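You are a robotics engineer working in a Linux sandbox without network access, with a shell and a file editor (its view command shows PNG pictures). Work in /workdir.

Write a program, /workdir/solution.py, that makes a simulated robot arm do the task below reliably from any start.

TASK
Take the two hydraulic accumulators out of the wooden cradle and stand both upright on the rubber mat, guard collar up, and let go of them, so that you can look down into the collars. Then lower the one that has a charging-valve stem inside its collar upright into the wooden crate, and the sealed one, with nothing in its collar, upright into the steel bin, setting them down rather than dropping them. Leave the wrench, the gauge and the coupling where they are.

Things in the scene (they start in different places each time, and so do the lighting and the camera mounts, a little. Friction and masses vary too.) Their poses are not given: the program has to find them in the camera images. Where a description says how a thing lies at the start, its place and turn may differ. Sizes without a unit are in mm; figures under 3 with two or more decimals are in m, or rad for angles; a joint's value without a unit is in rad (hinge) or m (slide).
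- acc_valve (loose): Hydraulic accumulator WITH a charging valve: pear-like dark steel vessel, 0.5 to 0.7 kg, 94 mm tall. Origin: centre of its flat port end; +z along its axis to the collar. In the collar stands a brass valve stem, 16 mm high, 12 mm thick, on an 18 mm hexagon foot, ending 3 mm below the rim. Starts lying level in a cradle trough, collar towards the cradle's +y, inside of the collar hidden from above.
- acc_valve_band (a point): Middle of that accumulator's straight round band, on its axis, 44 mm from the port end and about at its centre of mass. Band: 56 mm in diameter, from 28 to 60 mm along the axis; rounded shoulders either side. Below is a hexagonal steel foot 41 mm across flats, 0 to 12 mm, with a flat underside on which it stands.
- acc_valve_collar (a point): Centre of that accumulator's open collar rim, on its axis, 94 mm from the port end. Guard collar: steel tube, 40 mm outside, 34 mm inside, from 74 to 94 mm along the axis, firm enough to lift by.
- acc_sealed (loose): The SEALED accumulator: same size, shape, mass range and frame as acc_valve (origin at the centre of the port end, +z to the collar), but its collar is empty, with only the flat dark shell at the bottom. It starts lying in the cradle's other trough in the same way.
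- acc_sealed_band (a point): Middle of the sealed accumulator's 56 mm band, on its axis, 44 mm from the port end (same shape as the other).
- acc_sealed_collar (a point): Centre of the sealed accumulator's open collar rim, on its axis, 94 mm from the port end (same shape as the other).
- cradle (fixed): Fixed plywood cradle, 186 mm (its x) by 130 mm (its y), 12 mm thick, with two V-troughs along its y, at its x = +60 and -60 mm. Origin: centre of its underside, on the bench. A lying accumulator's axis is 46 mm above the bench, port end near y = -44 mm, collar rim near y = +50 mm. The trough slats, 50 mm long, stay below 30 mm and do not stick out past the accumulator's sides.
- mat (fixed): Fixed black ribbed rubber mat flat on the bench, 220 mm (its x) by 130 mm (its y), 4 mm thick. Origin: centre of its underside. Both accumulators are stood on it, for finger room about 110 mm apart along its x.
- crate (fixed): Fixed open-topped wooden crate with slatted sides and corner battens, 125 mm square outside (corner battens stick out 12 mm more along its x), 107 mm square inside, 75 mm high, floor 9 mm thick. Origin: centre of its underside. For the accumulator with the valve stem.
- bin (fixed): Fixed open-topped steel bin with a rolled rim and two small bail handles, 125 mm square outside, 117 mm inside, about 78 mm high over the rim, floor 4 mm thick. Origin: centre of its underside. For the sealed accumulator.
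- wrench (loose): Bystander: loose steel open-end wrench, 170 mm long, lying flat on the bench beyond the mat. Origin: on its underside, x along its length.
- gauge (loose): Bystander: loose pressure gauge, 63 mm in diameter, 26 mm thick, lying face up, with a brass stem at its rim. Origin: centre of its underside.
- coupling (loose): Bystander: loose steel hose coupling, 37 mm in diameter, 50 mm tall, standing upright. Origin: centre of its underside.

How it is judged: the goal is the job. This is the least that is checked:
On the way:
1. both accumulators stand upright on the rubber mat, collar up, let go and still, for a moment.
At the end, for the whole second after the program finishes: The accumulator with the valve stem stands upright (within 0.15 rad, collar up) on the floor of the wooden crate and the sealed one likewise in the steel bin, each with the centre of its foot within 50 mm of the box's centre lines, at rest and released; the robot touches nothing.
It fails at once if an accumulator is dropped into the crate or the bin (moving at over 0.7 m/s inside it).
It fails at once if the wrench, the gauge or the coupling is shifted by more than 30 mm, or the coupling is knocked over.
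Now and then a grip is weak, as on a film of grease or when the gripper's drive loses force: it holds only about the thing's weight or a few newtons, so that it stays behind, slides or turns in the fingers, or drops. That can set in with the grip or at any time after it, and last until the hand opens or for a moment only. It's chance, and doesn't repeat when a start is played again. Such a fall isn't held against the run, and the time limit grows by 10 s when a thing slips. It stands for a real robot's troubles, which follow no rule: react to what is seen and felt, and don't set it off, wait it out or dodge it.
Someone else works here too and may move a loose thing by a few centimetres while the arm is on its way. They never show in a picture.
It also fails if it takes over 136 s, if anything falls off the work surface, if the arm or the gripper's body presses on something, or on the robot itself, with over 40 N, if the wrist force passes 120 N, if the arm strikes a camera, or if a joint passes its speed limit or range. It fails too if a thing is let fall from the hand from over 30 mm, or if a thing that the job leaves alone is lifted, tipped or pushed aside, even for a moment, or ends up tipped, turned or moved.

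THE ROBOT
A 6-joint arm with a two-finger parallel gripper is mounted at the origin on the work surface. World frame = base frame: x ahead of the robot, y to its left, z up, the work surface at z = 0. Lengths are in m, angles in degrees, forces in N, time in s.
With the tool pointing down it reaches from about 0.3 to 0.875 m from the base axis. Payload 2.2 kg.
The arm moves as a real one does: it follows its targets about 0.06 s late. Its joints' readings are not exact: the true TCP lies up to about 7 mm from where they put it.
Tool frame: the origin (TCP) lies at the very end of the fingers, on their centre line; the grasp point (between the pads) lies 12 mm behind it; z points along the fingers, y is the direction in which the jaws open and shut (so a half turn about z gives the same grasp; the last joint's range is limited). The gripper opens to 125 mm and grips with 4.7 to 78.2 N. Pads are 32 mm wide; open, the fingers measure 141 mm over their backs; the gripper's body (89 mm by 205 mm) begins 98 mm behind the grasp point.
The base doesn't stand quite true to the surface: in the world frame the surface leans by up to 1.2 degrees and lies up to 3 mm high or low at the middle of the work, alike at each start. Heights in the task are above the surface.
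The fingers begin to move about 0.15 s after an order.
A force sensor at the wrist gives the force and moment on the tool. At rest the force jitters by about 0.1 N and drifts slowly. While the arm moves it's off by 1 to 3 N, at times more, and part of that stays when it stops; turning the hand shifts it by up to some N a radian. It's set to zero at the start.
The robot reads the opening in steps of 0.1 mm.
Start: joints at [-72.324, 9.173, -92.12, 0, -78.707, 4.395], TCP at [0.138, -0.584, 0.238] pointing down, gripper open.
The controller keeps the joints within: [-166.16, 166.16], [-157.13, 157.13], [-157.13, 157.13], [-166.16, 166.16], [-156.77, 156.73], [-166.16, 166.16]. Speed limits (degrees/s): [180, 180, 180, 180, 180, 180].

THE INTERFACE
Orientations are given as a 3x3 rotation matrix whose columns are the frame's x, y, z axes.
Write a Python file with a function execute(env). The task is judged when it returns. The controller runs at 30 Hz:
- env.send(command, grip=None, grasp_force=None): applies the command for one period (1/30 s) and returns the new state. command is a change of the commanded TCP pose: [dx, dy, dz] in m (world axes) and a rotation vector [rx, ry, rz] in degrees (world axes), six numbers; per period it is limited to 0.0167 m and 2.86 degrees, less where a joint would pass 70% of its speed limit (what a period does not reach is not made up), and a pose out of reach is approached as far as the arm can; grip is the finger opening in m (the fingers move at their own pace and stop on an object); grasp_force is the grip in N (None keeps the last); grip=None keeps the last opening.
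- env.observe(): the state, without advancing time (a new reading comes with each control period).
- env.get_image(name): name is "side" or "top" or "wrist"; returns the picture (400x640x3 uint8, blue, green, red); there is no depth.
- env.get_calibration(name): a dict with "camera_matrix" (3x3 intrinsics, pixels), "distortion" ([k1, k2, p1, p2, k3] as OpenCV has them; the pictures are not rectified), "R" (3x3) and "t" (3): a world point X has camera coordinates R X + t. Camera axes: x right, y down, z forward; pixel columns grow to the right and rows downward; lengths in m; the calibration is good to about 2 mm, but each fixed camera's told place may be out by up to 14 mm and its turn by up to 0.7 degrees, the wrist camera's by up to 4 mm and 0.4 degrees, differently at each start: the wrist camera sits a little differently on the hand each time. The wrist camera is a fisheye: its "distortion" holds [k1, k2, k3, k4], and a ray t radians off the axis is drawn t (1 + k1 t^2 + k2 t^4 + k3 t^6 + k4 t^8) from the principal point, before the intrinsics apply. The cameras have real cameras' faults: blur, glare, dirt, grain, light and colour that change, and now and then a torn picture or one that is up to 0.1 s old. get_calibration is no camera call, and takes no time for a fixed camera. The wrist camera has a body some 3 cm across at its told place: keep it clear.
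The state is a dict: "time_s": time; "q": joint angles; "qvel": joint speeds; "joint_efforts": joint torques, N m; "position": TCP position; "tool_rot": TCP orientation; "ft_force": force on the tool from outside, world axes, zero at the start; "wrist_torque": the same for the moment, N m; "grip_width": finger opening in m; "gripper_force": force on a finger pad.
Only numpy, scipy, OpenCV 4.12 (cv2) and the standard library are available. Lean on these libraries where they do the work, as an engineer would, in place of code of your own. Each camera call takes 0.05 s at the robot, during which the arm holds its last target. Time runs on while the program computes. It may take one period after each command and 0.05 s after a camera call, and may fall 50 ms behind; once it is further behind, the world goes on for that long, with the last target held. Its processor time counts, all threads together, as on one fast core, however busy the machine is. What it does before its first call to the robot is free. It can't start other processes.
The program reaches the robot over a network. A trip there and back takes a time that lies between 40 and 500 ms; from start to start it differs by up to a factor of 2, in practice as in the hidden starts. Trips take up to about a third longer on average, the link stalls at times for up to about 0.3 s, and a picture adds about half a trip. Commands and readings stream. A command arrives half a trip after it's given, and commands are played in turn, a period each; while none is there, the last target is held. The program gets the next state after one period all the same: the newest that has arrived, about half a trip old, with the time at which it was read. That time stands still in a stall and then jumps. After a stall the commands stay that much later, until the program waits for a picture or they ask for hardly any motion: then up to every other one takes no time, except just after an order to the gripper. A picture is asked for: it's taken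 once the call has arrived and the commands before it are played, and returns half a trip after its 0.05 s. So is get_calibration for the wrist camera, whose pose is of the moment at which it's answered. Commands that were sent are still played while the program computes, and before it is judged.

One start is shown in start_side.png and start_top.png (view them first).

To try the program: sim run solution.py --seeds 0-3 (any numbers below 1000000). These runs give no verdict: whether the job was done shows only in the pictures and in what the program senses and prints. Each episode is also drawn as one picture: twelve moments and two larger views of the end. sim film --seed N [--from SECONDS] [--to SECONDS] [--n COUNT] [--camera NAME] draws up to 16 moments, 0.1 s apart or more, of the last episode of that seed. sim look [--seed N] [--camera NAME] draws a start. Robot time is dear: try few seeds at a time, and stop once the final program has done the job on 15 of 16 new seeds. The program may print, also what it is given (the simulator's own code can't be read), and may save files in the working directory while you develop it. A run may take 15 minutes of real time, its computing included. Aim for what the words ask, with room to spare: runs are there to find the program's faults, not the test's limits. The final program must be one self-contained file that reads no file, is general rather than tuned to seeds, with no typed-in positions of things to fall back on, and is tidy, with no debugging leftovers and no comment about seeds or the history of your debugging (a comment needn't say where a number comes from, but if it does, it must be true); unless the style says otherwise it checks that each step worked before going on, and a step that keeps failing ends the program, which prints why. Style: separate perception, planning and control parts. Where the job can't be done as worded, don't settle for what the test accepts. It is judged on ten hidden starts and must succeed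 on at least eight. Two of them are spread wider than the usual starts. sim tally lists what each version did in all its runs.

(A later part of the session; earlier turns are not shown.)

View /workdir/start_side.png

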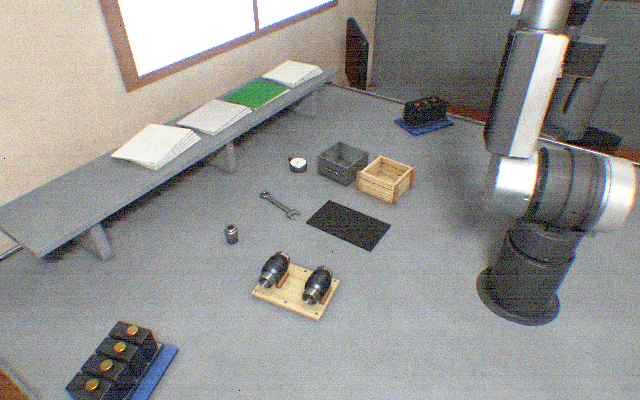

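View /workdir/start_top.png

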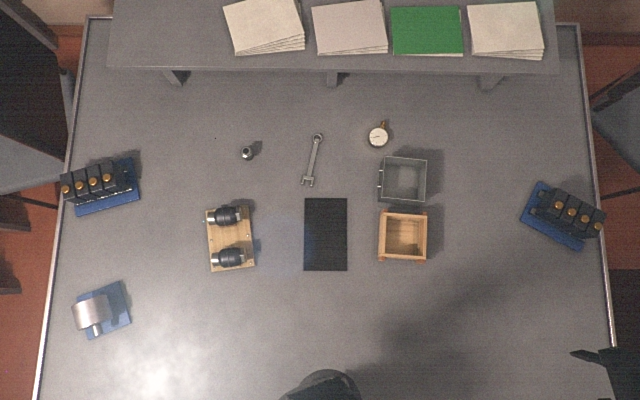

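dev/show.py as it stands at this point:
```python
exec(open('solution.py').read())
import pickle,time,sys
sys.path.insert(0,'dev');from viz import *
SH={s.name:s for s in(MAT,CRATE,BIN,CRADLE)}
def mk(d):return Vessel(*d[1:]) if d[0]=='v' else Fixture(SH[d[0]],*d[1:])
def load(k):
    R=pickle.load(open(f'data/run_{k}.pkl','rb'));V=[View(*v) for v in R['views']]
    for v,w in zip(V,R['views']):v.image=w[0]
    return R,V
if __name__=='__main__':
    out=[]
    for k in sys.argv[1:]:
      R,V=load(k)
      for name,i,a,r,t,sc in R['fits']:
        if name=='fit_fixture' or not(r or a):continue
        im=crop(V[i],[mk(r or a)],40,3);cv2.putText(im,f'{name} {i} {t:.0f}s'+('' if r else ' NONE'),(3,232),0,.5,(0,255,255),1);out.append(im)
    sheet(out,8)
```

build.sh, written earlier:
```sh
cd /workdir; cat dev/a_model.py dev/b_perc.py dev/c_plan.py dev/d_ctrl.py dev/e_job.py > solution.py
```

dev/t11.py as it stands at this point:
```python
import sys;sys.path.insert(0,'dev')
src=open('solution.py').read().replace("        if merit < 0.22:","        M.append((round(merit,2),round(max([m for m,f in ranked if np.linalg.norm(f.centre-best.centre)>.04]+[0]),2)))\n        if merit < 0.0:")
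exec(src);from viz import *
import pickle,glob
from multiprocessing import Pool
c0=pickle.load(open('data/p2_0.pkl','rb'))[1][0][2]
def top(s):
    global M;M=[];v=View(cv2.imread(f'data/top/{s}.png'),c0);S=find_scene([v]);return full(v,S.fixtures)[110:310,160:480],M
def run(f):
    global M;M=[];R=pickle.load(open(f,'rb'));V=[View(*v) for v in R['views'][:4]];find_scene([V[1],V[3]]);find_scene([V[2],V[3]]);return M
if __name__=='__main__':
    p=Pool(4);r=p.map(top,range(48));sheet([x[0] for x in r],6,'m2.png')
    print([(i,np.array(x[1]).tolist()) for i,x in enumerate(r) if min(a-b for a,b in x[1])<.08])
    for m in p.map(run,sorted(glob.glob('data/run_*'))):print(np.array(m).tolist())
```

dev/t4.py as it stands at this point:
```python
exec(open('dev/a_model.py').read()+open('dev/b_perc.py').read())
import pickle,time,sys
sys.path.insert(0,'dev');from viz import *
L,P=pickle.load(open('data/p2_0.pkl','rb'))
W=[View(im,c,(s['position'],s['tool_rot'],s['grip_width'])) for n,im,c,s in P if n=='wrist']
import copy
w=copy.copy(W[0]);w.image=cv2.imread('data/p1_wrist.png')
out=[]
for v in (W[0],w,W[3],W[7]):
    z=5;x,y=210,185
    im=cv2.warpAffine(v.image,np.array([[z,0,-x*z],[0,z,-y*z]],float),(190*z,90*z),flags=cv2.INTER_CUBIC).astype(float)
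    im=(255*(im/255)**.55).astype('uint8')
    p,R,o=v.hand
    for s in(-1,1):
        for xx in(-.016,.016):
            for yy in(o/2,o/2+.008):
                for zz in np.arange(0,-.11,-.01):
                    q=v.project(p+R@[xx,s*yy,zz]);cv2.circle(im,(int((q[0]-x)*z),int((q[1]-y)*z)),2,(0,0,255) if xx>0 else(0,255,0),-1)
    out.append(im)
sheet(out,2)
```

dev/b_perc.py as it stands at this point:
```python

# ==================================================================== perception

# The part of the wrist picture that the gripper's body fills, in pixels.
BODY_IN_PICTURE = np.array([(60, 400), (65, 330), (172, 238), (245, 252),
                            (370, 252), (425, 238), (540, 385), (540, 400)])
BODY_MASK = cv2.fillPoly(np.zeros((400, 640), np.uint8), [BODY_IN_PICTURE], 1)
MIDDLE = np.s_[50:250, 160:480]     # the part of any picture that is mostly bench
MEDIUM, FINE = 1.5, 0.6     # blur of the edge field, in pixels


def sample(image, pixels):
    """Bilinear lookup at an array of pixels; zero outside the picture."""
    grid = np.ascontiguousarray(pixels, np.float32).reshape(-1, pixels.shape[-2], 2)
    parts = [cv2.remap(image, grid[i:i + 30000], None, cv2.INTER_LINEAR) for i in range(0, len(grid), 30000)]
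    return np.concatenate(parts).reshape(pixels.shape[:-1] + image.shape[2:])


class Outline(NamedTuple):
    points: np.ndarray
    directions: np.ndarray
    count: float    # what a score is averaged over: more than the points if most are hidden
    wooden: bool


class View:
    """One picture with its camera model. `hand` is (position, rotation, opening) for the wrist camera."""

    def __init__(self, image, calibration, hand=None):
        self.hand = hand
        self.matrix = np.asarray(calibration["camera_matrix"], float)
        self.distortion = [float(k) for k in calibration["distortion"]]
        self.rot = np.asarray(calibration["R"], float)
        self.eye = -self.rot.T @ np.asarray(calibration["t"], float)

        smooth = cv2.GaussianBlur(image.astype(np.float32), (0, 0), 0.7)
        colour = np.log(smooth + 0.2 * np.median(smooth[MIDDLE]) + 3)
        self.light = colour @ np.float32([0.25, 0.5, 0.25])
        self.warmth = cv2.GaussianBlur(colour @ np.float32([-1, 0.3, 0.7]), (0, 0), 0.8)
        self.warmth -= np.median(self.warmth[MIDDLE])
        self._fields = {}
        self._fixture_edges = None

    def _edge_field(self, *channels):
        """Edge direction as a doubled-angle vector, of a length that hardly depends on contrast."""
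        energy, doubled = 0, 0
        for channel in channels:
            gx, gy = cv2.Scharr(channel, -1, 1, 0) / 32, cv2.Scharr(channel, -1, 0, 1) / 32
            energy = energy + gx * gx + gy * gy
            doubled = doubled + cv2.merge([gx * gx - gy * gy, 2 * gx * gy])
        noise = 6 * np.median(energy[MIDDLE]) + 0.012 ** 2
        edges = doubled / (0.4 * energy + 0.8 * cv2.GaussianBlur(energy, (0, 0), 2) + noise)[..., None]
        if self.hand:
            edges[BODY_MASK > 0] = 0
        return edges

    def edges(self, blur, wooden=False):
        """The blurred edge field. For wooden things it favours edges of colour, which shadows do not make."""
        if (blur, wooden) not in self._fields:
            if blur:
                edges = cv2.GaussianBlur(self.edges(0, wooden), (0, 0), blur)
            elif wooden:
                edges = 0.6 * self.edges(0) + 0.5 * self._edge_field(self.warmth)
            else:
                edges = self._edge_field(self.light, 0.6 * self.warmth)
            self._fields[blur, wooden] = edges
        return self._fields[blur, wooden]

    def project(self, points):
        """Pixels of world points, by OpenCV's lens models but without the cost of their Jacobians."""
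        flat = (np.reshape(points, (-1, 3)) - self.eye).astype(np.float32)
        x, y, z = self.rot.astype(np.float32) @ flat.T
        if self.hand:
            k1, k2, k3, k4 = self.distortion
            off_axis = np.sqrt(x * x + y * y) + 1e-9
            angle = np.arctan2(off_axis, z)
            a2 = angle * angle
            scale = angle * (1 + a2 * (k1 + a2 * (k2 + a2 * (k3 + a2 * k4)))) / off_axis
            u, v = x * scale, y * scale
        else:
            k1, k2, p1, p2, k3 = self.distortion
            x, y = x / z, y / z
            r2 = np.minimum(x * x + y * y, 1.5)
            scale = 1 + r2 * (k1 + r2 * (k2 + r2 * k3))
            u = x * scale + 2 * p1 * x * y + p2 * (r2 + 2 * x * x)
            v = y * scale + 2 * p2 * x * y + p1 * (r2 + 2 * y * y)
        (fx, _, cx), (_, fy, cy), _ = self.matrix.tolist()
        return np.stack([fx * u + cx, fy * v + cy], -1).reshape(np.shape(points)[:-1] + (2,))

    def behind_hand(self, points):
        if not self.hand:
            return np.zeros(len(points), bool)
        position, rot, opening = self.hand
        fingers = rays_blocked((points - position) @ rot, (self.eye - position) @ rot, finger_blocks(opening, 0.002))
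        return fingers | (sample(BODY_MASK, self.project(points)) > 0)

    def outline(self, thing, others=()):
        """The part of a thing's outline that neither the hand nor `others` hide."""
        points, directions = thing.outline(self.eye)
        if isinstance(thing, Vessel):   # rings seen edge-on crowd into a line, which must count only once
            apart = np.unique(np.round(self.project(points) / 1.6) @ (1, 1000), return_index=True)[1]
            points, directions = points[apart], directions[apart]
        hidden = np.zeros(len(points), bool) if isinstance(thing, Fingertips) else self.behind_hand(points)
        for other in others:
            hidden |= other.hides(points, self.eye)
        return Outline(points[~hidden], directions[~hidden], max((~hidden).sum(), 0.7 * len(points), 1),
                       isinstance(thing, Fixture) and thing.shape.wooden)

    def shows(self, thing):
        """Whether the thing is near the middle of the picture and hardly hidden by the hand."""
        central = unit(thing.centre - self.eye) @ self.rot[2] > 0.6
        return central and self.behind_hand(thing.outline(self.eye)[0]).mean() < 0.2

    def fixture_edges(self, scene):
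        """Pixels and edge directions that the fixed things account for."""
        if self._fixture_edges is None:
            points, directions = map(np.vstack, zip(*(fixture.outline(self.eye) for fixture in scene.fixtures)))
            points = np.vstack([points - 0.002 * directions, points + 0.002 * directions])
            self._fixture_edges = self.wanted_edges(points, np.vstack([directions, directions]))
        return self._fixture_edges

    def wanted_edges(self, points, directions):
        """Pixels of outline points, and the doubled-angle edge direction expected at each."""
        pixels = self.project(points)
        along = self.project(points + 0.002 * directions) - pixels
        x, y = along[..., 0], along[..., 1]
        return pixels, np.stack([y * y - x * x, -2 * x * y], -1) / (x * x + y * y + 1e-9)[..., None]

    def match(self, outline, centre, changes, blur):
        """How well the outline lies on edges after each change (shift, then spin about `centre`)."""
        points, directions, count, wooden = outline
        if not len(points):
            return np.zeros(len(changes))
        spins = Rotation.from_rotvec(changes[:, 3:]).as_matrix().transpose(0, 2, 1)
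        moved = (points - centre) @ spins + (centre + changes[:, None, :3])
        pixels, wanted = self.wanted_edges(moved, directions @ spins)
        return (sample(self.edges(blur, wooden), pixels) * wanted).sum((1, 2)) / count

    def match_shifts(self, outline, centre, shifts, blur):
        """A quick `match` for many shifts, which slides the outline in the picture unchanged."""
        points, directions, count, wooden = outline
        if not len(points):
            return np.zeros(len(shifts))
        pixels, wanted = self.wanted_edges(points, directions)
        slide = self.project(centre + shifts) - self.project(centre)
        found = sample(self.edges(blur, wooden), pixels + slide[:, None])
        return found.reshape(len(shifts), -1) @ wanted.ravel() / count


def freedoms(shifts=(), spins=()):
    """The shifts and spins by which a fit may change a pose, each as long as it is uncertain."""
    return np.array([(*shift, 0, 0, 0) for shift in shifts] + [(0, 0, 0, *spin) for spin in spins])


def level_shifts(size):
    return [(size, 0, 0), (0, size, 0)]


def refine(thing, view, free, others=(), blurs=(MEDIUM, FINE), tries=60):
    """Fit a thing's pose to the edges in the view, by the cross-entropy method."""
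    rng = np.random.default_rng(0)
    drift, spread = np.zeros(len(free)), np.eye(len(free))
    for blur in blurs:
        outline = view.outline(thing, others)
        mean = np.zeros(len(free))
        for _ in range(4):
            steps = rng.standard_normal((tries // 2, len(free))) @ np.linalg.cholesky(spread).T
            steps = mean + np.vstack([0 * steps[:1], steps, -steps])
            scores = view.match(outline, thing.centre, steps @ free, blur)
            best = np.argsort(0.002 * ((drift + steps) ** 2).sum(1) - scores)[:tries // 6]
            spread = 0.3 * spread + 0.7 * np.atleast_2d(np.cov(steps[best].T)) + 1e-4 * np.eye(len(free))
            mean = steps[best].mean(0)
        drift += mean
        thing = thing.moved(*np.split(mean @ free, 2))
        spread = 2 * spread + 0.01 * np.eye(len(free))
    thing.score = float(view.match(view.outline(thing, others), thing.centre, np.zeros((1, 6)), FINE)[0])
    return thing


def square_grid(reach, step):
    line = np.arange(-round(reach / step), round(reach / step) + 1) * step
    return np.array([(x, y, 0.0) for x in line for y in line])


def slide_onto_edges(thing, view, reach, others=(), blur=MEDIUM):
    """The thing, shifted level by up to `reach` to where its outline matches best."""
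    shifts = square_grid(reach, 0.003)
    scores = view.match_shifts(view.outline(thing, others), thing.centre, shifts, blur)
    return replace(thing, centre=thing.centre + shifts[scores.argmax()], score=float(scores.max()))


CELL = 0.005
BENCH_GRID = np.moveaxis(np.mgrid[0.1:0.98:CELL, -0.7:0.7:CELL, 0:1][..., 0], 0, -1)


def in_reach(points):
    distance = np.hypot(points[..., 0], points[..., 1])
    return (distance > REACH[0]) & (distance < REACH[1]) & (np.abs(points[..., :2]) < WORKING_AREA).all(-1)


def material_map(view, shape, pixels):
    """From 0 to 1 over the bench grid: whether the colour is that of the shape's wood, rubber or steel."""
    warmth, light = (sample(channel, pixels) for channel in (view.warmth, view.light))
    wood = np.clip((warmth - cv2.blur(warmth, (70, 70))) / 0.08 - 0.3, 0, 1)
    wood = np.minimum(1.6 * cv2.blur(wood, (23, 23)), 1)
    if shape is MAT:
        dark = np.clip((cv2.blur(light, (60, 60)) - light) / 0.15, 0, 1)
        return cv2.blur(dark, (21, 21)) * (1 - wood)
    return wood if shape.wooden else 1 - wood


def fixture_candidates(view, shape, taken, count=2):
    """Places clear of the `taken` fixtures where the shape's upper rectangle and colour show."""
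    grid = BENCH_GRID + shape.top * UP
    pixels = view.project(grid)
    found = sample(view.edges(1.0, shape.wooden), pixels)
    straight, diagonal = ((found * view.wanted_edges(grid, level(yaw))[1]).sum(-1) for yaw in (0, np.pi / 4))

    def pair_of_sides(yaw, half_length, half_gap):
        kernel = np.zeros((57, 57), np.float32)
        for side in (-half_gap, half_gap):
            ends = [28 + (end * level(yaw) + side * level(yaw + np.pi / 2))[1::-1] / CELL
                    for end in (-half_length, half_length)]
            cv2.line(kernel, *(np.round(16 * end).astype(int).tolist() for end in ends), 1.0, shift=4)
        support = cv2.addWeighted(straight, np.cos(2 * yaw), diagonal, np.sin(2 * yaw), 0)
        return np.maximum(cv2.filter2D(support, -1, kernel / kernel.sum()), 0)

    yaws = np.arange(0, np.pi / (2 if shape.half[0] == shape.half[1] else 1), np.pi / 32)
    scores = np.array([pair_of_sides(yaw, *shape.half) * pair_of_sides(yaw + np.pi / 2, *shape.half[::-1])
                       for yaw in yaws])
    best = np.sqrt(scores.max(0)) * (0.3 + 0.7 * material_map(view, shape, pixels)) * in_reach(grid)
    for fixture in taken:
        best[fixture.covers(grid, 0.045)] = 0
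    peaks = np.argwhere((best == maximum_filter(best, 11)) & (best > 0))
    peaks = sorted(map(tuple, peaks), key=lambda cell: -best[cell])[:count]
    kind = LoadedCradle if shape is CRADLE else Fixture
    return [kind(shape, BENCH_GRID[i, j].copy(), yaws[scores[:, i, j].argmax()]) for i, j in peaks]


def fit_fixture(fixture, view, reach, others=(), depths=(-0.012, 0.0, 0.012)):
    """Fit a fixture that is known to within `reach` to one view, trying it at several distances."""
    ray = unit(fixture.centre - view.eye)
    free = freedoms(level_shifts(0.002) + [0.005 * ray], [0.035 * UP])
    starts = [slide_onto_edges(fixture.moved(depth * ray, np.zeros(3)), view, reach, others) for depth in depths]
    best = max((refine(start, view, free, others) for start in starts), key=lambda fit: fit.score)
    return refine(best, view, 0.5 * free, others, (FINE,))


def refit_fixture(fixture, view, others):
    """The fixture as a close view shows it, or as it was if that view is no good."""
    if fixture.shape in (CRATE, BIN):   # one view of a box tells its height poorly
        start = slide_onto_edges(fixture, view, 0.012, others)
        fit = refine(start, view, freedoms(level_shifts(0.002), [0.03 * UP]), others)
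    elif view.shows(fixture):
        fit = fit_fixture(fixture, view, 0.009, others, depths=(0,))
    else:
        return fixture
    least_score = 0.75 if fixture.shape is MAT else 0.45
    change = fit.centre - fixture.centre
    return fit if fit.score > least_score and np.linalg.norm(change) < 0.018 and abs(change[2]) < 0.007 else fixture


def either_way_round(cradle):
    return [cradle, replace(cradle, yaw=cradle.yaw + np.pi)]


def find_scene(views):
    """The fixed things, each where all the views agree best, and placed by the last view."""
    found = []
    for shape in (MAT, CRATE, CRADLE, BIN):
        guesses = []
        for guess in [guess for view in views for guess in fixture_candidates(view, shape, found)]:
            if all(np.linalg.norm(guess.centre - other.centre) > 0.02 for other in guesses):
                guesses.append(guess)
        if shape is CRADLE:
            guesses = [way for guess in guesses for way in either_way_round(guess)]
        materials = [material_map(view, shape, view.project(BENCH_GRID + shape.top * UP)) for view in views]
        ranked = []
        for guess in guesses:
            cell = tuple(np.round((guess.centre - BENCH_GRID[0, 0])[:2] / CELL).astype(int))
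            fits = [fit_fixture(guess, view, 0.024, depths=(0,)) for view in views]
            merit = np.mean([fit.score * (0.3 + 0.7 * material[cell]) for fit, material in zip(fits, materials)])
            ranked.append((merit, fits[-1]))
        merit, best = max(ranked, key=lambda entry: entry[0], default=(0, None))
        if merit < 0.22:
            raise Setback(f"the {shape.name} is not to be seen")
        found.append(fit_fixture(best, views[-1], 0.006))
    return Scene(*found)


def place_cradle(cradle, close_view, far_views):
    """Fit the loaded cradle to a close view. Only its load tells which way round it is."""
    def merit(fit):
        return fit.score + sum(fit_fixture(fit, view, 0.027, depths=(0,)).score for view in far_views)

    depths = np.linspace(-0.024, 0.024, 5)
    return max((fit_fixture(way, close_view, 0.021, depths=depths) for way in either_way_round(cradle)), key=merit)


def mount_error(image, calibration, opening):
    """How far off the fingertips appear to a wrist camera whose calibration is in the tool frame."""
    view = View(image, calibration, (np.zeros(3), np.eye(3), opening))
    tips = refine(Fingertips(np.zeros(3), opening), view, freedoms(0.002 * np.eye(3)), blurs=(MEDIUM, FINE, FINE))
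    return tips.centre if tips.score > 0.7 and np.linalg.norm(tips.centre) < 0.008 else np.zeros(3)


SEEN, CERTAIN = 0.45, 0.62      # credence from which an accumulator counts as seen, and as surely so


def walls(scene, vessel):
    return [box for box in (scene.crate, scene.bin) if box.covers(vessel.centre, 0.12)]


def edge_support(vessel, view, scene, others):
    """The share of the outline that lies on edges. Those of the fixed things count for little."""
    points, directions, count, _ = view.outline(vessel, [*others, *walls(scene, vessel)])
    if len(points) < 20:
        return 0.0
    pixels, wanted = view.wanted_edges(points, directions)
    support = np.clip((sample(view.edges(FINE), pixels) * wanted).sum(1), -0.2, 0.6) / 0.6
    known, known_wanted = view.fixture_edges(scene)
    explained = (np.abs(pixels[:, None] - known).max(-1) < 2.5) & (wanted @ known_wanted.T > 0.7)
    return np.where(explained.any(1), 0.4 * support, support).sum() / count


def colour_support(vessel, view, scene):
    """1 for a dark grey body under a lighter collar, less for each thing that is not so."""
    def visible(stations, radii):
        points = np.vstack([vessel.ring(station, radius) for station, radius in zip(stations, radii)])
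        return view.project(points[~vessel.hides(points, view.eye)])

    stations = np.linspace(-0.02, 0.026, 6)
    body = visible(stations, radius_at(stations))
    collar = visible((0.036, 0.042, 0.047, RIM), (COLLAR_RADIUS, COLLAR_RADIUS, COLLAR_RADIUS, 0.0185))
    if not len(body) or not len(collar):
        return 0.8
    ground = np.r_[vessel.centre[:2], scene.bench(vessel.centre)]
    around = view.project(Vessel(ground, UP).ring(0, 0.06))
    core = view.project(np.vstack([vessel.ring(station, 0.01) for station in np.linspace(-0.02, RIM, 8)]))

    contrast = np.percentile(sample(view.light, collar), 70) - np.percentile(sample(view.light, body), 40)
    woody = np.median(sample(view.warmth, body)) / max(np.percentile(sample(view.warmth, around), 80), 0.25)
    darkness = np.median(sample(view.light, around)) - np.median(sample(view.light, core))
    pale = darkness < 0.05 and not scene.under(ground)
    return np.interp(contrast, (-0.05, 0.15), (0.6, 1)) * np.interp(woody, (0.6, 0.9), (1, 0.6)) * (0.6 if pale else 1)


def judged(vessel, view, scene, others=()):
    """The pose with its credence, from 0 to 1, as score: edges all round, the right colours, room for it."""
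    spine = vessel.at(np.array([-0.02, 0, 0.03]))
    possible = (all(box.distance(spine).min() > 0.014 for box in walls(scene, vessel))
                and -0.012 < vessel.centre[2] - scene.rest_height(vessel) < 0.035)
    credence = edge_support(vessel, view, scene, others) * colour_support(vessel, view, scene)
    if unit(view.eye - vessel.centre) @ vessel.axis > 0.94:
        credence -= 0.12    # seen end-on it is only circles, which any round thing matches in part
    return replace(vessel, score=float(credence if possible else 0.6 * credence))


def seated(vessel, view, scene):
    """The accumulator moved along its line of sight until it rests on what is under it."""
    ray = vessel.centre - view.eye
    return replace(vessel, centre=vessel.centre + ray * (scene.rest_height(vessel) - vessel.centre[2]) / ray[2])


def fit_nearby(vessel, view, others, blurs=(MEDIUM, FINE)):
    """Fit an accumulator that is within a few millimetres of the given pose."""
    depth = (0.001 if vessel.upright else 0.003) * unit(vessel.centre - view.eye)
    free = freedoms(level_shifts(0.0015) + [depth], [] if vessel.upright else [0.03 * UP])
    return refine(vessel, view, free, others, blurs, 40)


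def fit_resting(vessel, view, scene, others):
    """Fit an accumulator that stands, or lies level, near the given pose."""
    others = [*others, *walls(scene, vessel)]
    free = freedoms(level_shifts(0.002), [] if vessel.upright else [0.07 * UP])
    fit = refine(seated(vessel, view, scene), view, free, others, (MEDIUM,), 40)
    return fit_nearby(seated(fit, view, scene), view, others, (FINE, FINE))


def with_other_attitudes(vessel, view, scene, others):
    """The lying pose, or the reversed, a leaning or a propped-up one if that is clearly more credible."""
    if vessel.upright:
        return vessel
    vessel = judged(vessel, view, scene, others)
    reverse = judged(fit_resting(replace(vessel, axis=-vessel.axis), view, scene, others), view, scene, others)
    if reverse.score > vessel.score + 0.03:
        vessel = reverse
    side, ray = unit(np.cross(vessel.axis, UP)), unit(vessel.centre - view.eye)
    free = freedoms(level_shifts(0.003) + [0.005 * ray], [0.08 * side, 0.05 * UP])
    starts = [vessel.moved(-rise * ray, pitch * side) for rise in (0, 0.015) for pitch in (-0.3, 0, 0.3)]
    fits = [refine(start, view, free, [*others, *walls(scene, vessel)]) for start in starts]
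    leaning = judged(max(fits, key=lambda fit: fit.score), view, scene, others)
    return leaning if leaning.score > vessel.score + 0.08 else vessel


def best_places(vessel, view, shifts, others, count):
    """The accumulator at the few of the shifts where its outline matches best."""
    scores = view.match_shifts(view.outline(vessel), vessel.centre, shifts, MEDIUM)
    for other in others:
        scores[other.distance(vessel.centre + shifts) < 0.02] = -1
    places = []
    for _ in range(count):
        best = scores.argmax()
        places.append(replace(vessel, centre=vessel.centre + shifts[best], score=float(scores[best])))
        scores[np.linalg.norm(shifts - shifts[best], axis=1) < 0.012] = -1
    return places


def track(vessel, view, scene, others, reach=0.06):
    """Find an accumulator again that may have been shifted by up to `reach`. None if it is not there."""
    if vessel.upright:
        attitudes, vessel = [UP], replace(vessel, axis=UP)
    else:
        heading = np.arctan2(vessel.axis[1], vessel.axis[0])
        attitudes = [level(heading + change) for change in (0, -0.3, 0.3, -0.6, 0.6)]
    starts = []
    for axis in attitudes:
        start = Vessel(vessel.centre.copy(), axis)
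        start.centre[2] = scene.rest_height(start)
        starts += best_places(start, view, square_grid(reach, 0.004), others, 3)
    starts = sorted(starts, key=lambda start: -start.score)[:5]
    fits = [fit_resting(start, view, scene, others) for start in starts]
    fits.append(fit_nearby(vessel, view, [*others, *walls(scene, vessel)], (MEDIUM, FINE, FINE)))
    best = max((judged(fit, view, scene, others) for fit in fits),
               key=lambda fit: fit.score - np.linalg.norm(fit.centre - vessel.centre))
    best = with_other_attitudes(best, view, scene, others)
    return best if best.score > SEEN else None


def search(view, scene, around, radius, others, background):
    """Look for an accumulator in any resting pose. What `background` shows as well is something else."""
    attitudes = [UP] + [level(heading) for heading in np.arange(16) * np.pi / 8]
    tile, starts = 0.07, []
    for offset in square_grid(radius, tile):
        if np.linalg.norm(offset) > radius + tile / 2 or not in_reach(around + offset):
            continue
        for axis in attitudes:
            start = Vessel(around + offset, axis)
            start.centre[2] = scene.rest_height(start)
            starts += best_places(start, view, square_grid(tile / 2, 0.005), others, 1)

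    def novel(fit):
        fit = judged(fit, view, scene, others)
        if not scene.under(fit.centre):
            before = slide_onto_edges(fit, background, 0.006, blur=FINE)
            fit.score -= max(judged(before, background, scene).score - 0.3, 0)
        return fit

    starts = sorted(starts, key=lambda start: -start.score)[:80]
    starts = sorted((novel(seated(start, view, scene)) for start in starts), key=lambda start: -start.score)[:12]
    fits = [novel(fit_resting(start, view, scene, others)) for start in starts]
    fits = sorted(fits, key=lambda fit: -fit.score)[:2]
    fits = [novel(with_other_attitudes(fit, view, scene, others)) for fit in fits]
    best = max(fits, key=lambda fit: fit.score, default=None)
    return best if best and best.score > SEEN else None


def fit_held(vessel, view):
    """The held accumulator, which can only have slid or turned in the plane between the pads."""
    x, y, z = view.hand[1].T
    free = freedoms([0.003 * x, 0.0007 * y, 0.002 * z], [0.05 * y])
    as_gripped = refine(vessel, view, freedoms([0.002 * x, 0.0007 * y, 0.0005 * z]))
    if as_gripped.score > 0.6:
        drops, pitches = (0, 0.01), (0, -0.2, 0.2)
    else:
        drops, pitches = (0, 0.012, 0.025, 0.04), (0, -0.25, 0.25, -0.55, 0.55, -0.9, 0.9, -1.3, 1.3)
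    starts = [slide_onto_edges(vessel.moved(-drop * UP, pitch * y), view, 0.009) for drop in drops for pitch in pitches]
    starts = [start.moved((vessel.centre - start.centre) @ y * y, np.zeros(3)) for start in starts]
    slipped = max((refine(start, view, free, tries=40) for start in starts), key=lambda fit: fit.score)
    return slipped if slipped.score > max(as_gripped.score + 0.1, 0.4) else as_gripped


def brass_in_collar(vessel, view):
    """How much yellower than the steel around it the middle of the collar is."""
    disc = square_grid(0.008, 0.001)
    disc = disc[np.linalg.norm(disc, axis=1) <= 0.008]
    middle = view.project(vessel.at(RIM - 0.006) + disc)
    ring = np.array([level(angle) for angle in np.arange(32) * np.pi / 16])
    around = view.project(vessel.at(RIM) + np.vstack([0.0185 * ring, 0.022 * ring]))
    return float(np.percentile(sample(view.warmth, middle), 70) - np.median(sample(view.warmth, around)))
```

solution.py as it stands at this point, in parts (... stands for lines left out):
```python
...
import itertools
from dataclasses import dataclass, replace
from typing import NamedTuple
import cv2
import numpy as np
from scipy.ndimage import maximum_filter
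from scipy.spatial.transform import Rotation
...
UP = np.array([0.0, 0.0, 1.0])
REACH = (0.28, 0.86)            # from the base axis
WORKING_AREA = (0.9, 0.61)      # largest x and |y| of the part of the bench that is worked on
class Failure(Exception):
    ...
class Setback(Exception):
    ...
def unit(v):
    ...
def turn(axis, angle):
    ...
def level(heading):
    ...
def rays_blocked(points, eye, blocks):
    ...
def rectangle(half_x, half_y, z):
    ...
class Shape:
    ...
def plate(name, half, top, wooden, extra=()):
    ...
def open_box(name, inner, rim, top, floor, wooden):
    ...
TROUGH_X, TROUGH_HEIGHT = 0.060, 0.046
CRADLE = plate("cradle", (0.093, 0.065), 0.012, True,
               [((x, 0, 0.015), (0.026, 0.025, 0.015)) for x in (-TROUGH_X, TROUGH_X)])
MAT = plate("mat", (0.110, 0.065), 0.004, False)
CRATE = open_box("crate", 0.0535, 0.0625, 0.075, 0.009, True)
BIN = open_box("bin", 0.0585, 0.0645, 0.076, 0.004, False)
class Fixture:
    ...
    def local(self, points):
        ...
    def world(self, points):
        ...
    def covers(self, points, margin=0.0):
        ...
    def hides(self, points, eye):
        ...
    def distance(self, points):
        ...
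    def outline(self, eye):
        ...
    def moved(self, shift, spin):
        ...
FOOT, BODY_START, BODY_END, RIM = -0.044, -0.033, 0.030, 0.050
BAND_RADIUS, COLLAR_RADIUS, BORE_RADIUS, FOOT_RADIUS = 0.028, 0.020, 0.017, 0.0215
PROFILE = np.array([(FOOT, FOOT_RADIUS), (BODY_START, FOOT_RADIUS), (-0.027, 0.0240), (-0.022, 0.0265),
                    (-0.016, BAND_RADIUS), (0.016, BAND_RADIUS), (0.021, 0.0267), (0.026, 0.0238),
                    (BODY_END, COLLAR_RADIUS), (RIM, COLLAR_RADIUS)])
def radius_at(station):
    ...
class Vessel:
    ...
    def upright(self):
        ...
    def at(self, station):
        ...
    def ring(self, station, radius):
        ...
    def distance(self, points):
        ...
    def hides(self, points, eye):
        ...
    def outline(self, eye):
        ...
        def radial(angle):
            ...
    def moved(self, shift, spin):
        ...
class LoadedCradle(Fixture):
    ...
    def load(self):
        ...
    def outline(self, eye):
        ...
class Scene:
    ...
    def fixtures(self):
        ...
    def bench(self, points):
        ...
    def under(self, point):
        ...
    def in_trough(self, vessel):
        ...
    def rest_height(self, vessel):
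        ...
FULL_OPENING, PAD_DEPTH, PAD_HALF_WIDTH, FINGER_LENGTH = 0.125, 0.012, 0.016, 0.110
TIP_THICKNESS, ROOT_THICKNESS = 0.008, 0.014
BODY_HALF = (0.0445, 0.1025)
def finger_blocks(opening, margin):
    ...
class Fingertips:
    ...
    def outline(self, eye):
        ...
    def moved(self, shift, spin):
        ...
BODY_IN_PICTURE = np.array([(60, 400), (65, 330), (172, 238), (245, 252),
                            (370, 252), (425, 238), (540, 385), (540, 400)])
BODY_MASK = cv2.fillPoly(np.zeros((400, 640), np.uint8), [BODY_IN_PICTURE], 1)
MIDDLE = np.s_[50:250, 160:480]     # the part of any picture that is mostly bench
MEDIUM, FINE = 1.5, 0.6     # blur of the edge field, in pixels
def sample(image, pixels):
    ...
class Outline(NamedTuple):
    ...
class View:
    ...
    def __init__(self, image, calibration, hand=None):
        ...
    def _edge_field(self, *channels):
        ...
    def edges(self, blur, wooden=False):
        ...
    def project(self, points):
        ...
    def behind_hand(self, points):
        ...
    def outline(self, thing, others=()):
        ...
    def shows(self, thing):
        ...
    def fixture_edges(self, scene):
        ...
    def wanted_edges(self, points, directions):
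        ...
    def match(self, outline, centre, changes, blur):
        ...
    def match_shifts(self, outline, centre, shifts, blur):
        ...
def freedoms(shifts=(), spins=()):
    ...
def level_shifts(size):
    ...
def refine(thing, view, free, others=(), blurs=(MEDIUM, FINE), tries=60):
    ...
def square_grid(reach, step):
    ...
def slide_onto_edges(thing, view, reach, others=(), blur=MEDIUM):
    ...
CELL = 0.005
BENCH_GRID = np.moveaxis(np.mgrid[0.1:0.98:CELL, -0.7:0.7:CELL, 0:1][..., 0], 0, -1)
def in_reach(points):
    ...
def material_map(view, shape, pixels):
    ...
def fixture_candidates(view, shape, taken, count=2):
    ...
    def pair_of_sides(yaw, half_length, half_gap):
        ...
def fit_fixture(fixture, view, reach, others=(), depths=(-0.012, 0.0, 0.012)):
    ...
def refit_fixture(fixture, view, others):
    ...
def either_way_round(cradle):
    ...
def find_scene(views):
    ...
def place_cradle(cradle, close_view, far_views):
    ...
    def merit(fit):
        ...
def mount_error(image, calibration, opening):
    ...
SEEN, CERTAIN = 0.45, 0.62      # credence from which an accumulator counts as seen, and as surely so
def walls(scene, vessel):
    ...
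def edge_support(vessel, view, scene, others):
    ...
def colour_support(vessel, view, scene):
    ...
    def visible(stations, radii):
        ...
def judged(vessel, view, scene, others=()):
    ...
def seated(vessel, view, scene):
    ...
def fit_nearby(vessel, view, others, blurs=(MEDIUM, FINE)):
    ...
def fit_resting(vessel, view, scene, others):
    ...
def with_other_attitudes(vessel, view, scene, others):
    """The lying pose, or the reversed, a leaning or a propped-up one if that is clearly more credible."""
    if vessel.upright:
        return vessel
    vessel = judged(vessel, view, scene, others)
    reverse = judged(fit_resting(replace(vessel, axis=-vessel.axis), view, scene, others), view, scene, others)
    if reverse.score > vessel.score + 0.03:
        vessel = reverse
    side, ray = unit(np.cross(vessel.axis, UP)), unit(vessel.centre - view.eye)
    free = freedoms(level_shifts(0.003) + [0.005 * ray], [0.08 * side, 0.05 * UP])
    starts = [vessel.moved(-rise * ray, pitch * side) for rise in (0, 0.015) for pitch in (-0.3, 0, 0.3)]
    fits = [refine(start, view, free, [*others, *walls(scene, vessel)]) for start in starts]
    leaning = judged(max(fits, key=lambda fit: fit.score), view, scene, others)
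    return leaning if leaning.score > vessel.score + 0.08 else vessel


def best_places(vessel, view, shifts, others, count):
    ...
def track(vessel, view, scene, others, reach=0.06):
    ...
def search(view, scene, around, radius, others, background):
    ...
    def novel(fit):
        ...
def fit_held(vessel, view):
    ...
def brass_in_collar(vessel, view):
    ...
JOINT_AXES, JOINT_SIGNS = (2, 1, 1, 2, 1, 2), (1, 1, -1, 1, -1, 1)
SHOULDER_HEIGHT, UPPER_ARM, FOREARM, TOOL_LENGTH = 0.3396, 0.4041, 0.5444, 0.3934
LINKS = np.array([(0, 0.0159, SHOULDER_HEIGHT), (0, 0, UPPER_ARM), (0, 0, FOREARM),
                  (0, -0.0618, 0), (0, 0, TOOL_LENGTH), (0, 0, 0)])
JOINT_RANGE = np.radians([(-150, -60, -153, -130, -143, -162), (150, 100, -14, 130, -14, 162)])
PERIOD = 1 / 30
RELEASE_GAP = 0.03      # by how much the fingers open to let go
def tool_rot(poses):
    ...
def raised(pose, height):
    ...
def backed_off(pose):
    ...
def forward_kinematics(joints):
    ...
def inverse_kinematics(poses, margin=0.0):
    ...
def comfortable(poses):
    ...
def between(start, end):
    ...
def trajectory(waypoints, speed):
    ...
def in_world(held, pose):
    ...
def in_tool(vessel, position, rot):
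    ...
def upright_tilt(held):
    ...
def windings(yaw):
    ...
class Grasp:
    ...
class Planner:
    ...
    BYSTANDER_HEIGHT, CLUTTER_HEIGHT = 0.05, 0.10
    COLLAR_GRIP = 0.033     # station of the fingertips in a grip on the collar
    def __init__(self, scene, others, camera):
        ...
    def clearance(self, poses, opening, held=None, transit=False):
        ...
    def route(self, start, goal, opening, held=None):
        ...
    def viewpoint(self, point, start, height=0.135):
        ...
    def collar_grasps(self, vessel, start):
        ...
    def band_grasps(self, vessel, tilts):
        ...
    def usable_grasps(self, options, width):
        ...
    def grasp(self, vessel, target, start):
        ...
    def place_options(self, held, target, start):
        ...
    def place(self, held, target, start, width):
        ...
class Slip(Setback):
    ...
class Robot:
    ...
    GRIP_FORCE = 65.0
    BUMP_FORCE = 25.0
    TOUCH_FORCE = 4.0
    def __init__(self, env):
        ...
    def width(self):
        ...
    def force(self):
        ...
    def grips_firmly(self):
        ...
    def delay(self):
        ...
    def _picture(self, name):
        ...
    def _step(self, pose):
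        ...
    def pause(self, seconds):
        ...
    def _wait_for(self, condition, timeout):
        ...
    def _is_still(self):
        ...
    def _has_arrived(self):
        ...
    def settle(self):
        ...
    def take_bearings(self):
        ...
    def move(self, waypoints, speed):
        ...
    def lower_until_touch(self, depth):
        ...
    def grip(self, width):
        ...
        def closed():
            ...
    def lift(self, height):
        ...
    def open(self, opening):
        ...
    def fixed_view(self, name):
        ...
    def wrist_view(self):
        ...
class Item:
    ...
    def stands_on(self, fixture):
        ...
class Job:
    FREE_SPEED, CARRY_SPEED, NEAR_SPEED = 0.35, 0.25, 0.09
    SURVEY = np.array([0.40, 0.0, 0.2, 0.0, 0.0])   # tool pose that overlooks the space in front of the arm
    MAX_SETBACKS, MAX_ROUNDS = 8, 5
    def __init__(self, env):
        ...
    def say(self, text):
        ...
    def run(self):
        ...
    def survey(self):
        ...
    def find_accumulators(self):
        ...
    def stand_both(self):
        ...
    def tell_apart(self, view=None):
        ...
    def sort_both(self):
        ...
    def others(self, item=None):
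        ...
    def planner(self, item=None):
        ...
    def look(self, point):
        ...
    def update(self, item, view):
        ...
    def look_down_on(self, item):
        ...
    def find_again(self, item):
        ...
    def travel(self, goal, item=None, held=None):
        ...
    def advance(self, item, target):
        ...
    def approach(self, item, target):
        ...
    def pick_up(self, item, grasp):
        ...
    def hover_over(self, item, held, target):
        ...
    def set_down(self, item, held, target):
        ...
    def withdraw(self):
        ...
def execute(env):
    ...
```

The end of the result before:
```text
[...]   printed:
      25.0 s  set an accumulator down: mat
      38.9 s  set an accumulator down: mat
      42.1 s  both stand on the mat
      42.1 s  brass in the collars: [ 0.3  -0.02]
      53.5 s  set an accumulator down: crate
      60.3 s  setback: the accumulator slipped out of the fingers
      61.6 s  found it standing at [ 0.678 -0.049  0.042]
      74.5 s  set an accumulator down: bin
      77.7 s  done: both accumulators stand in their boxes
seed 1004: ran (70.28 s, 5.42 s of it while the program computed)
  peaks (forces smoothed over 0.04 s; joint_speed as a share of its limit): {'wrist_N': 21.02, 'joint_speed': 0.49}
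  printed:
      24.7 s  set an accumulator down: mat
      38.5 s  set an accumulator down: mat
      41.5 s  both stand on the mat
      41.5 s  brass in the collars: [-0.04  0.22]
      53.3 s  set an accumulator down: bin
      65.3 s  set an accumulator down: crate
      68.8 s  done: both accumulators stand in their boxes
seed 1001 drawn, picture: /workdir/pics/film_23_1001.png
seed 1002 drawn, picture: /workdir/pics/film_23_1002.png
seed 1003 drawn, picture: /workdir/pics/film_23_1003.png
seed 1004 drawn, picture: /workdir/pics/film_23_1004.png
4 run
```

```bash
cd /workdir; echo 1 > dev/verb; sim run dev/rec.py --seeds 1002 > o.txt; head -50 o.txt; k=$(grep saved o.txt | awk '{print $2}'); echo $k; python3 dev/show.py $k
```

View /workdir/m.png

```text
seed 1002: ran (90.04 s, 5.91 s of it while the program computed)
  peaks (forces smoothed over 0.04 s; joint_speed as a share of its limit): {'wrist_N': 21.64, 'joint_speed': 0.49}
  printed:
         12.1 fit_fixture 4 ('cradle', array([ 0.5092,  0.2559, -0.0106]), np.float64(6.15), 0.47) d=[ 2.7 -2.5 -3.4]
         12.1 fit_fixture 4 ('cradle', array([ 0.5089,  0.2526, -0.0055]), np.float64(9.291), 0.42) d=[ 2.3 -5.8  1.7]
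         12.1 track 4 ('v', array([0.45  , 0.2637, 0.035 ]), array([0.119, 0.993, 0.   ]), 0.63) d=[ 0.3 -0.2 -0.4]
         12.1 track 4 ('v', array([0.5686, 0.2481, 0.0355]), array([0.152, 0.988, 0.   ]), 0.68) d=[-0.1  0.2  0.1]
         15.2 fit_fixture 5 ('cradle', array([ 0.5081,  0.2564, -0.0061]), np.float64(6.14), 0.74) d=[-1.1  0.5  4.5]
         15.2 track 5 ('v', array([0.4498, 0.2592, 0.0346]), array([0.147, 0.989, 0.   ]), 0.83) d=[-0.3 -4.5 -0.4]
         17.6 track 6 ('v', array([0.4512, 0.2596, 0.0365]), array([0.143, 0.99 , 0.   ]), 0.77) d=[1.4 0.5 1.9]
         24.6 fit_held 7 ('v', array([ 0.5394, -0.0267,  0.0658]), array([-0., -0.,  1.]), 0.68) d=[-1.5  0.2 -0.6]
         touch True after 8.2 mm delay 0.52 F0 -5.4 Fend 4.9
      29.4 s  set an accumulator down: mat
         31.5 fit_fixture 8 ('cradle', array([ 0.5122,  0.2554, -0.0058]), np.float64(6.142), 0.73) d=[ 4.1 -1.   0.3]
         31.5 track 8 ('v', array([0.569 , 0.2441, 0.0356]), array([0.162, 0.987, 0.   ]), 0.86) d=[ 0.4 -4.   0.1]
         34.7 track 9 ('v', array([0.5697, 0.2433, 0.0373]), array([0.151, 0.988, 0.   ]), 0.8) d=[ 0.7 -0.8  1.7]
         42.2 fit_held 10 ('v', array([ 0.6542, -0.0388,  0.0659]), array([-0., -0.,  1.]), 0.65) d=[-2.   0.4 -0.4]
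         42.2 track 10 ('v', array([ 0.5357, -0.0263,  0.04  ]), array([0., 0., 1.]), 0.73) d=[-5.2  0.7 -1.4]
         touch True after 8.0 mm delay 0.53 F0 -5.8 Fend 4.9
      47.2 s  set an accumulator down: mat
         50.6 fit_fixture 11 ('mat', array([ 0.5992, -0.0343, -0.0049]), np.float64(3.035), 1.1) d=[ 0.6 -1.2  1.8]
         50.6 track 11 ('v', array([ 0.5363, -0.0275,  0.0419]), array([0., 0., 1.]), 0.69) d=[ 0.6 -1.3  1.9]
         50.6 track 11 ('v', array([ 0.6538, -0.0395,  0.0418]), array([0., 0., 1.]), 0.77) d=[-2.4 -0.2  0.5]
      51.3 s  both stand on the mat
      51.3 s  brass in the collars: [-0.01  0.27]
         52.1 fit_fixture 12 ('mat', array([ 0.5989, -0.0334, -0.0048]), np.float64(3.036), 1.1) d=[-0.3  0.9  0.1]
         52.1 track 12 ('v', array([ 0.5356, -0.027 ,  0.0421]), array([0., 0., 1.]), 0.72) d=[-0.6  0.6  0.2]
         54.0 track 13 ('v', array([ 0.5354, -0.0275,  0.0408]), array([0., 0., 1.]), 0.8) d=[-0.3 -0.6 -1.3]
         59.8 fit_held 14 ('v', array([ 0.404 , -0.2641,  0.1387]), array([0., 0., 1.]), 0.69) d=[-0.2  1.6 -0.2]
         touch True after 9.8 mm delay 0.53 F0 -5.3 Fend 3.4
      65.7 s  set an accumulator down: bin
         68.5 track 15 ('v', array([ 0.653 , -0.0402,  0.0439]), array([0., 0., 1.]), 0.78) d=[-0.8 -0.8  2.1]
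         70.5 track 16 ('v', array([ 0.6532, -0.0402,  0.0439]), array([0., 0., 1.]), 0.93) d=[ 0.3  0.1 -0.1]
         78.5 fit_held 17 ('v', array([ 0.6174, -0.2444,  0.1369]), array([0., 0., 1.]), 0.68) d=[-0.6  1.2 -0.6]
         touch True after 5.9 mm delay 0.53 F0 -5.7 Fend 2.7
      83.8 s  set an accumulator down: crate
         85.7 track 18 ('v', array([ 0.616 , -0.2452,  0.0457]), array([0., 0., 1.]), 0.84) d=[ 0.3  1.  -0.7]
         87.7 track 19 ('v', array([ 0.4044, -0.2634,  0.0411]), array([0., 0., 1.]), 0.86) d=[ 0.5 -0.7 -0.8]
      88.4 s  done: both accumulators stand in their boxes
    saved 242974
seed 1002 drawn, picture: /workdir/pics/film_24_1002.png
1 run
242974
```

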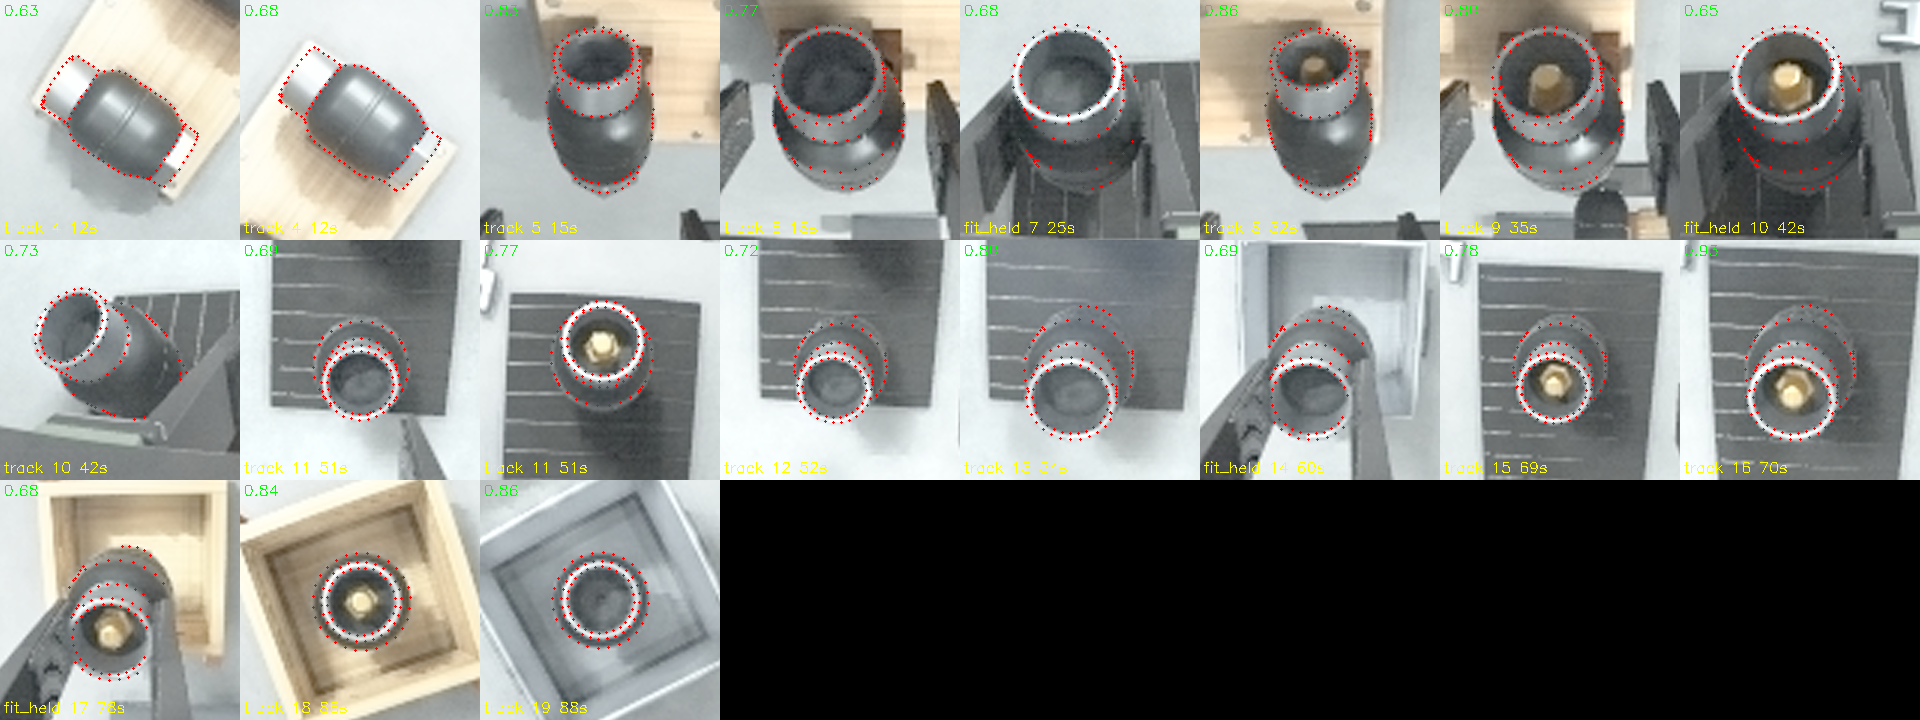

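```bash
cd /workdir; echo 0 > dev/verb; cat > dev/t15.py <<'E'
import sys;sys.path.insert(0,'dev')
from show import *
from multiprocessing import Pool
def job(k):
    R,V=load(k);rng=np.random.default_rng(0);bad=[];n=0;lo=1;mv=[]
    for name,i,a,r,t,sc in R['fits']:
        if name!='track' or not r or (k in('232161','228495') and i>8) or (k=='232004' and i<8):continue
        S=Scene(*map(mk,sc));v=mk(r)
        for rep in range(4):
            p=v.moved(rng.normal(0,.0025,3),np.array([0,0,rng.normal(0,.03)]));b=track(p,V[i],S,[]);n+=1
            if b:lo=min(lo,b.score)
            if not b or np.linalg.norm(b.centre-v.centre)>.009 or b.axis@v.axis<.98:bad.append((i,b and (round(1e3*np.linalg.norm(b.centre-v.centre)),round(float(b.axis@v.axis),2),round(b.score,2))))
        for rep in range(2):
            d=level(rng.uniform(0,6.3))*rng.uniform(.02,.045) if v.upright else v.axis*rng.choice([-1,1])*rng.uniform(.015,.035)
            b=track(v.moved(d,np.zeros(3)),V[i],S,[])
            if not b or np.linalg.norm(b.centre-v.centre)>.009 or b.axis@v.axis<.98:mv.append((i,b and (round(1e3*np.linalg.norm(b.centre-v.centre)),round(float(b.axis@v.axis),2),round(b.score,2))))
    return k,n,round(lo,2),bad,'moved:',mv
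if __name__=='__main__':
    import glob
    for r in Pool(4).map(job,[f[-10:-4] for f in sorted(glob.glob('data/run_*'))]):print(*r)
E
export OMP_NUM_THREADS=1; python3 dev/t15.py | cut -c1-260
python3 - <<'E'
def sub(s,a,b):
    assert s.count(a)==1,(a,s.count(a));return s.replace(a,b)
s=open('dev/b_perc.py').read()
s=sub(s,"    if unit(view.eye - vessel.centre) @ vessel.axis > 0.94:\n        credence -= 0.12    # seen end-on it is only","    if vessel.upright and unit(view.eye - vessel.centre)[2] > 0.94:\n        credence -= 0.12    # seen from above it is only")
a=s.index("def track(");b=s.index("    starts = []\n    for axis in attitudes:\n        start = Vessel(vessel.centre.copy()")
s=s[:a]+'''def track(vessel, view, scene, others, reach=0.06):
    """Find an accumulator again that may have been shifted by up to `reach`. None if it is not there."""
    if vessel.upright:
        attitudes, vessel = [UP], replace(vessel, axis=UP)
    else:
        heading = np.arctan2(vessel.axis[1], vessel.axis[0])
        attitudes = [level(heading + change) for change in (0, -0.3, 0.3, -0.6, 0.6)]
'''+s[b:]
s=sub(s,'''    best = with_other_attitudes(best, view, scene, others)
    return best if best.score > SEEN else None''','''    if best.score < CLEAR:
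        best = with_other_attitudes(best, view, scene, others)
    return best if best.score > SEEN else None''')
s=sub(s,"SEEN, CERTAIN = 0.45, 0.62      # credence from which an accumulator counts as seen, and as surely so","# Credence from which an accumulator counts as seen, as surely seen, and as seen too well to try other attitudes.\nSEEN, CERTAIN, CLEAR = 0.45, 0.62, 0.72")
open('dev/b_perc.py','w').write(s)
E
sh dev/build.sh; echo AFTER; python3 dev/t15.py | cut -c1-260
```

```text
228495 20 0.69 [] moved: [(8, (10, 1.0, 0.93))]
230560 60 0.62 [] moved: []
230661 60 0.64 [] moved: []
230726 60 0.48 [] moved: []
230767 56 0.57 [] moved: []
231969 68 0.71 [] moved: []
232004 52 0.69 [] moved: [(9, (11, 1.0, 0.77))]
232113 72 0.63 [] moved: [(5, (13, 1.0, 0.79)), (6, (31, 0.98, 0.64)), (9, (38, -1.0, 0.74)), (9, (36, -0.99, 0.76))]
232161 20 0.66 [] moved: []
236107 56 0.66 [(6, (2, -1.0, 0.85))] moved: [(6, (1, -1.0, 0.85))]
236179 60 0.69 [(9, (2, -1.0, 0.8))] moved: [(9, (2, -1.0, 0.8)), (9, (3, -1.0, 0.79))]
236369 72 0.55 [(9, (2, -1.0, 0.7))] moved: [(9, (2, -1.0, 0.68))]
236423 88 0.64 [] moved: [(6, (2, -1.0, 0.77))]
237825 60 0.61 [] moved: []
237961 72 0.63 [] moved: []
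237977 68 0.66 [] moved: []
238063 88 0.62 [(16, (9, 1.0, 0.89)), (19, (11, 1.0, 0.79))] moved: [(6, (2, -1.0, 0.78))]
242974 60 0.62 [] moved: [(6, (1, -1.0, 0.73))]
AFTER
228495 20 0.69 [] moved: []
230560 60 0.62 [] moved: []
230661 60 0.64 [] moved: []
230726 60 0.48 [] moved: []
230767 56 0.57 [] moved: []
231969 68 0.71 [] moved: []
232004 52 0.69 [] moved: [(9, (9, 1.0, 0.76)), (9, (11, 1.0, 0.77))]
232113 72 0.63 [] moved: [(5, (13, 1.0, 0.79)), (5, (13, 1.0, 0.78)), (6, (31, 0.98, 0.76)), (8, (10, 1.0, 0.81)), (8, (10, 1.0, 0.81)), (9, (38, -1.0, 0.74)), (9, (36, -0.99, 0.76))]
232161 20 0.66 [] moved: []
236107 56 0.66 [] moved: []
236179 60 0.69 [] moved: []
236369 72 0.55 [(9, (2, -1.0, 0.7))] moved: [(9, (2, -1.0, 0.68))]
236423 88 0.64 [] moved: []
237825 60 0.61 [] moved: []
237961 72 0.63 [] moved: []
237977 68 0.66 [] moved: []
238063 88 0.62 [(16, (9, 1.0, 0.89)), (19, (11, 1.0, 0.79))] moved: [(6, (2, -1.0, 0.78))]
242974 60 0.62 [] moved: [(6, (1, -1.0, 0.73))]
```

```bash
cd /workdir; python3 - <<'E'
def sub(s,a,b):
    assert s.count(a)==1,(a,s.count(a));return s.replace(a,b)
s=open('dev/b_perc.py').read()
s=sub(s,'''    reverse = judged(fit_resting(replace(vessel, axis=-vessel.axis), view, scene, others), view, scene, others)
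    if reverse.score > vessel.score + 0.03:
        vessel = reverse
''','''    if abs(unit(view.eye - vessel.centre) @ vessel.axis) < 0.87:    # end-on, collar and foot look alike
        reverse = judged(fit_resting(replace(vessel, axis=-vessel.axis), view, scene, others), view, scene, others)
        if reverse.score > vessel.score + 0.03:
            vessel = reverse
''')
open('dev/b_perc.py','w').write(s)
E
sh dev/build.sh; OMP_NUM_THREADS=1 python3 dev/t15.py | grep -v '\[\] moved: \[\]' | cut -c1-260; sim run solution.py --seeds 2001-2004
```

```text
232004 52 0.69 [] moved: [(9, (9, 1.0, 0.76)), (9, (11, 1.0, 0.77))]
232113 72 0.63 [] moved: [(5, (13, 1.0, 0.79)), (5, (13, 1.0, 0.78)), (6, (31, 0.98, 0.76)), (8, (10, 1.0, 0.81)), (8, (10, 1.0, 0.81)), (9, (10, 0.97, 0.73)), (9, (35, 0.98, 0.65))]
238063 88 0.62 [(16, (9, 1.0, 0.89)), (19, (11, 1.0, 0.79))] moved: []
seed 2001: ran (73.78 s, 5.2 s of it while the program computed)
  peaks (forces smoothed over 0.04 s; joint_speed as a share of its limit): {'wrist_N': 21.48, 'joint_speed': 0.49}
  printed:
      25.6 s  set an accumulator down: mat
      39.1 s  set an accumulator down: mat
      43.0 s  both stand on the mat
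      43.0 s  brass in the collars: [ 0.29 -0.03]
      55.4 s  set an accumulator down: crate
      67.9 s  set an accumulator down: bin
      72.3 s  done: both accumulators stand in their boxes
seed 2002: ran (76.82 s, 5.67 s of it while the program computed)
  peaks (forces smoothed over 0.04 s; joint_speed as a share of its limit): {'wrist_N': 27.32, 'joint_speed': 0.49}
  printed:
      27.4 s  set an accumulator down: mat
      41.7 s  set an accumulator down: mat
      44.6 s  both stand on the mat
      44.6 s  brass in the collars: [ 0.35 -0.03]
      57.9 s  set an accumulator down: crate
      71.7 s  set an accumulator down: bin
      75.2 s  done: both accumulators stand in their boxes
seed 2003: ran (70.26 s, 5.74 s of it while the program computed)
  peaks (forces smoothed over 0.04 s; joint_speed as a share of its limit): {'wrist_N': 19.16, 'joint_speed': 0.49}
  printed:
      25.3 s  set an accumulator down: mat
      38.5 s  set an accumulator down: mat
      41.7 s  both stand on the mat
      41.7 s  brass in the collars: [-0.05  0.24]
      53.5 s  set an accumulator down: bin
      65.6 s  set an accumulator down: crate
      68.7 s  done: both accumulators stand in their boxes
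seed 2004: ran (83.22 s, 9.78 s of it while the program computed)
  peaks (forces smoothed over 0.04 s; joint_speed as a share of its limit): {'wrist_N': 21.53, 'joint_speed': 0.48}
  printed:
      25.7 s  set an accumulator down: mat
      42.7 s  set an accumulator down: mat
      45.7 s  both stand on the mat
      45.7 s  brass in the collars: [ 0.12 -0.  ]
      60.6 s  set an accumulator down: crate
      76.0 s  set an accumulator down: bin
      81.7 s  done: both accumulators stand in their boxes
seed 2001 drawn, picture: /workdir/pics/film_28_2001.png
seed 2002 drawn, picture: /workdir/pics/film_28_2002.png
seed 2003 drawn, picture: /workdir/pics/film_28_2003.png
seed 2004 drawn, picture: /workdir/pics/film_28_2004.png
4 run
```

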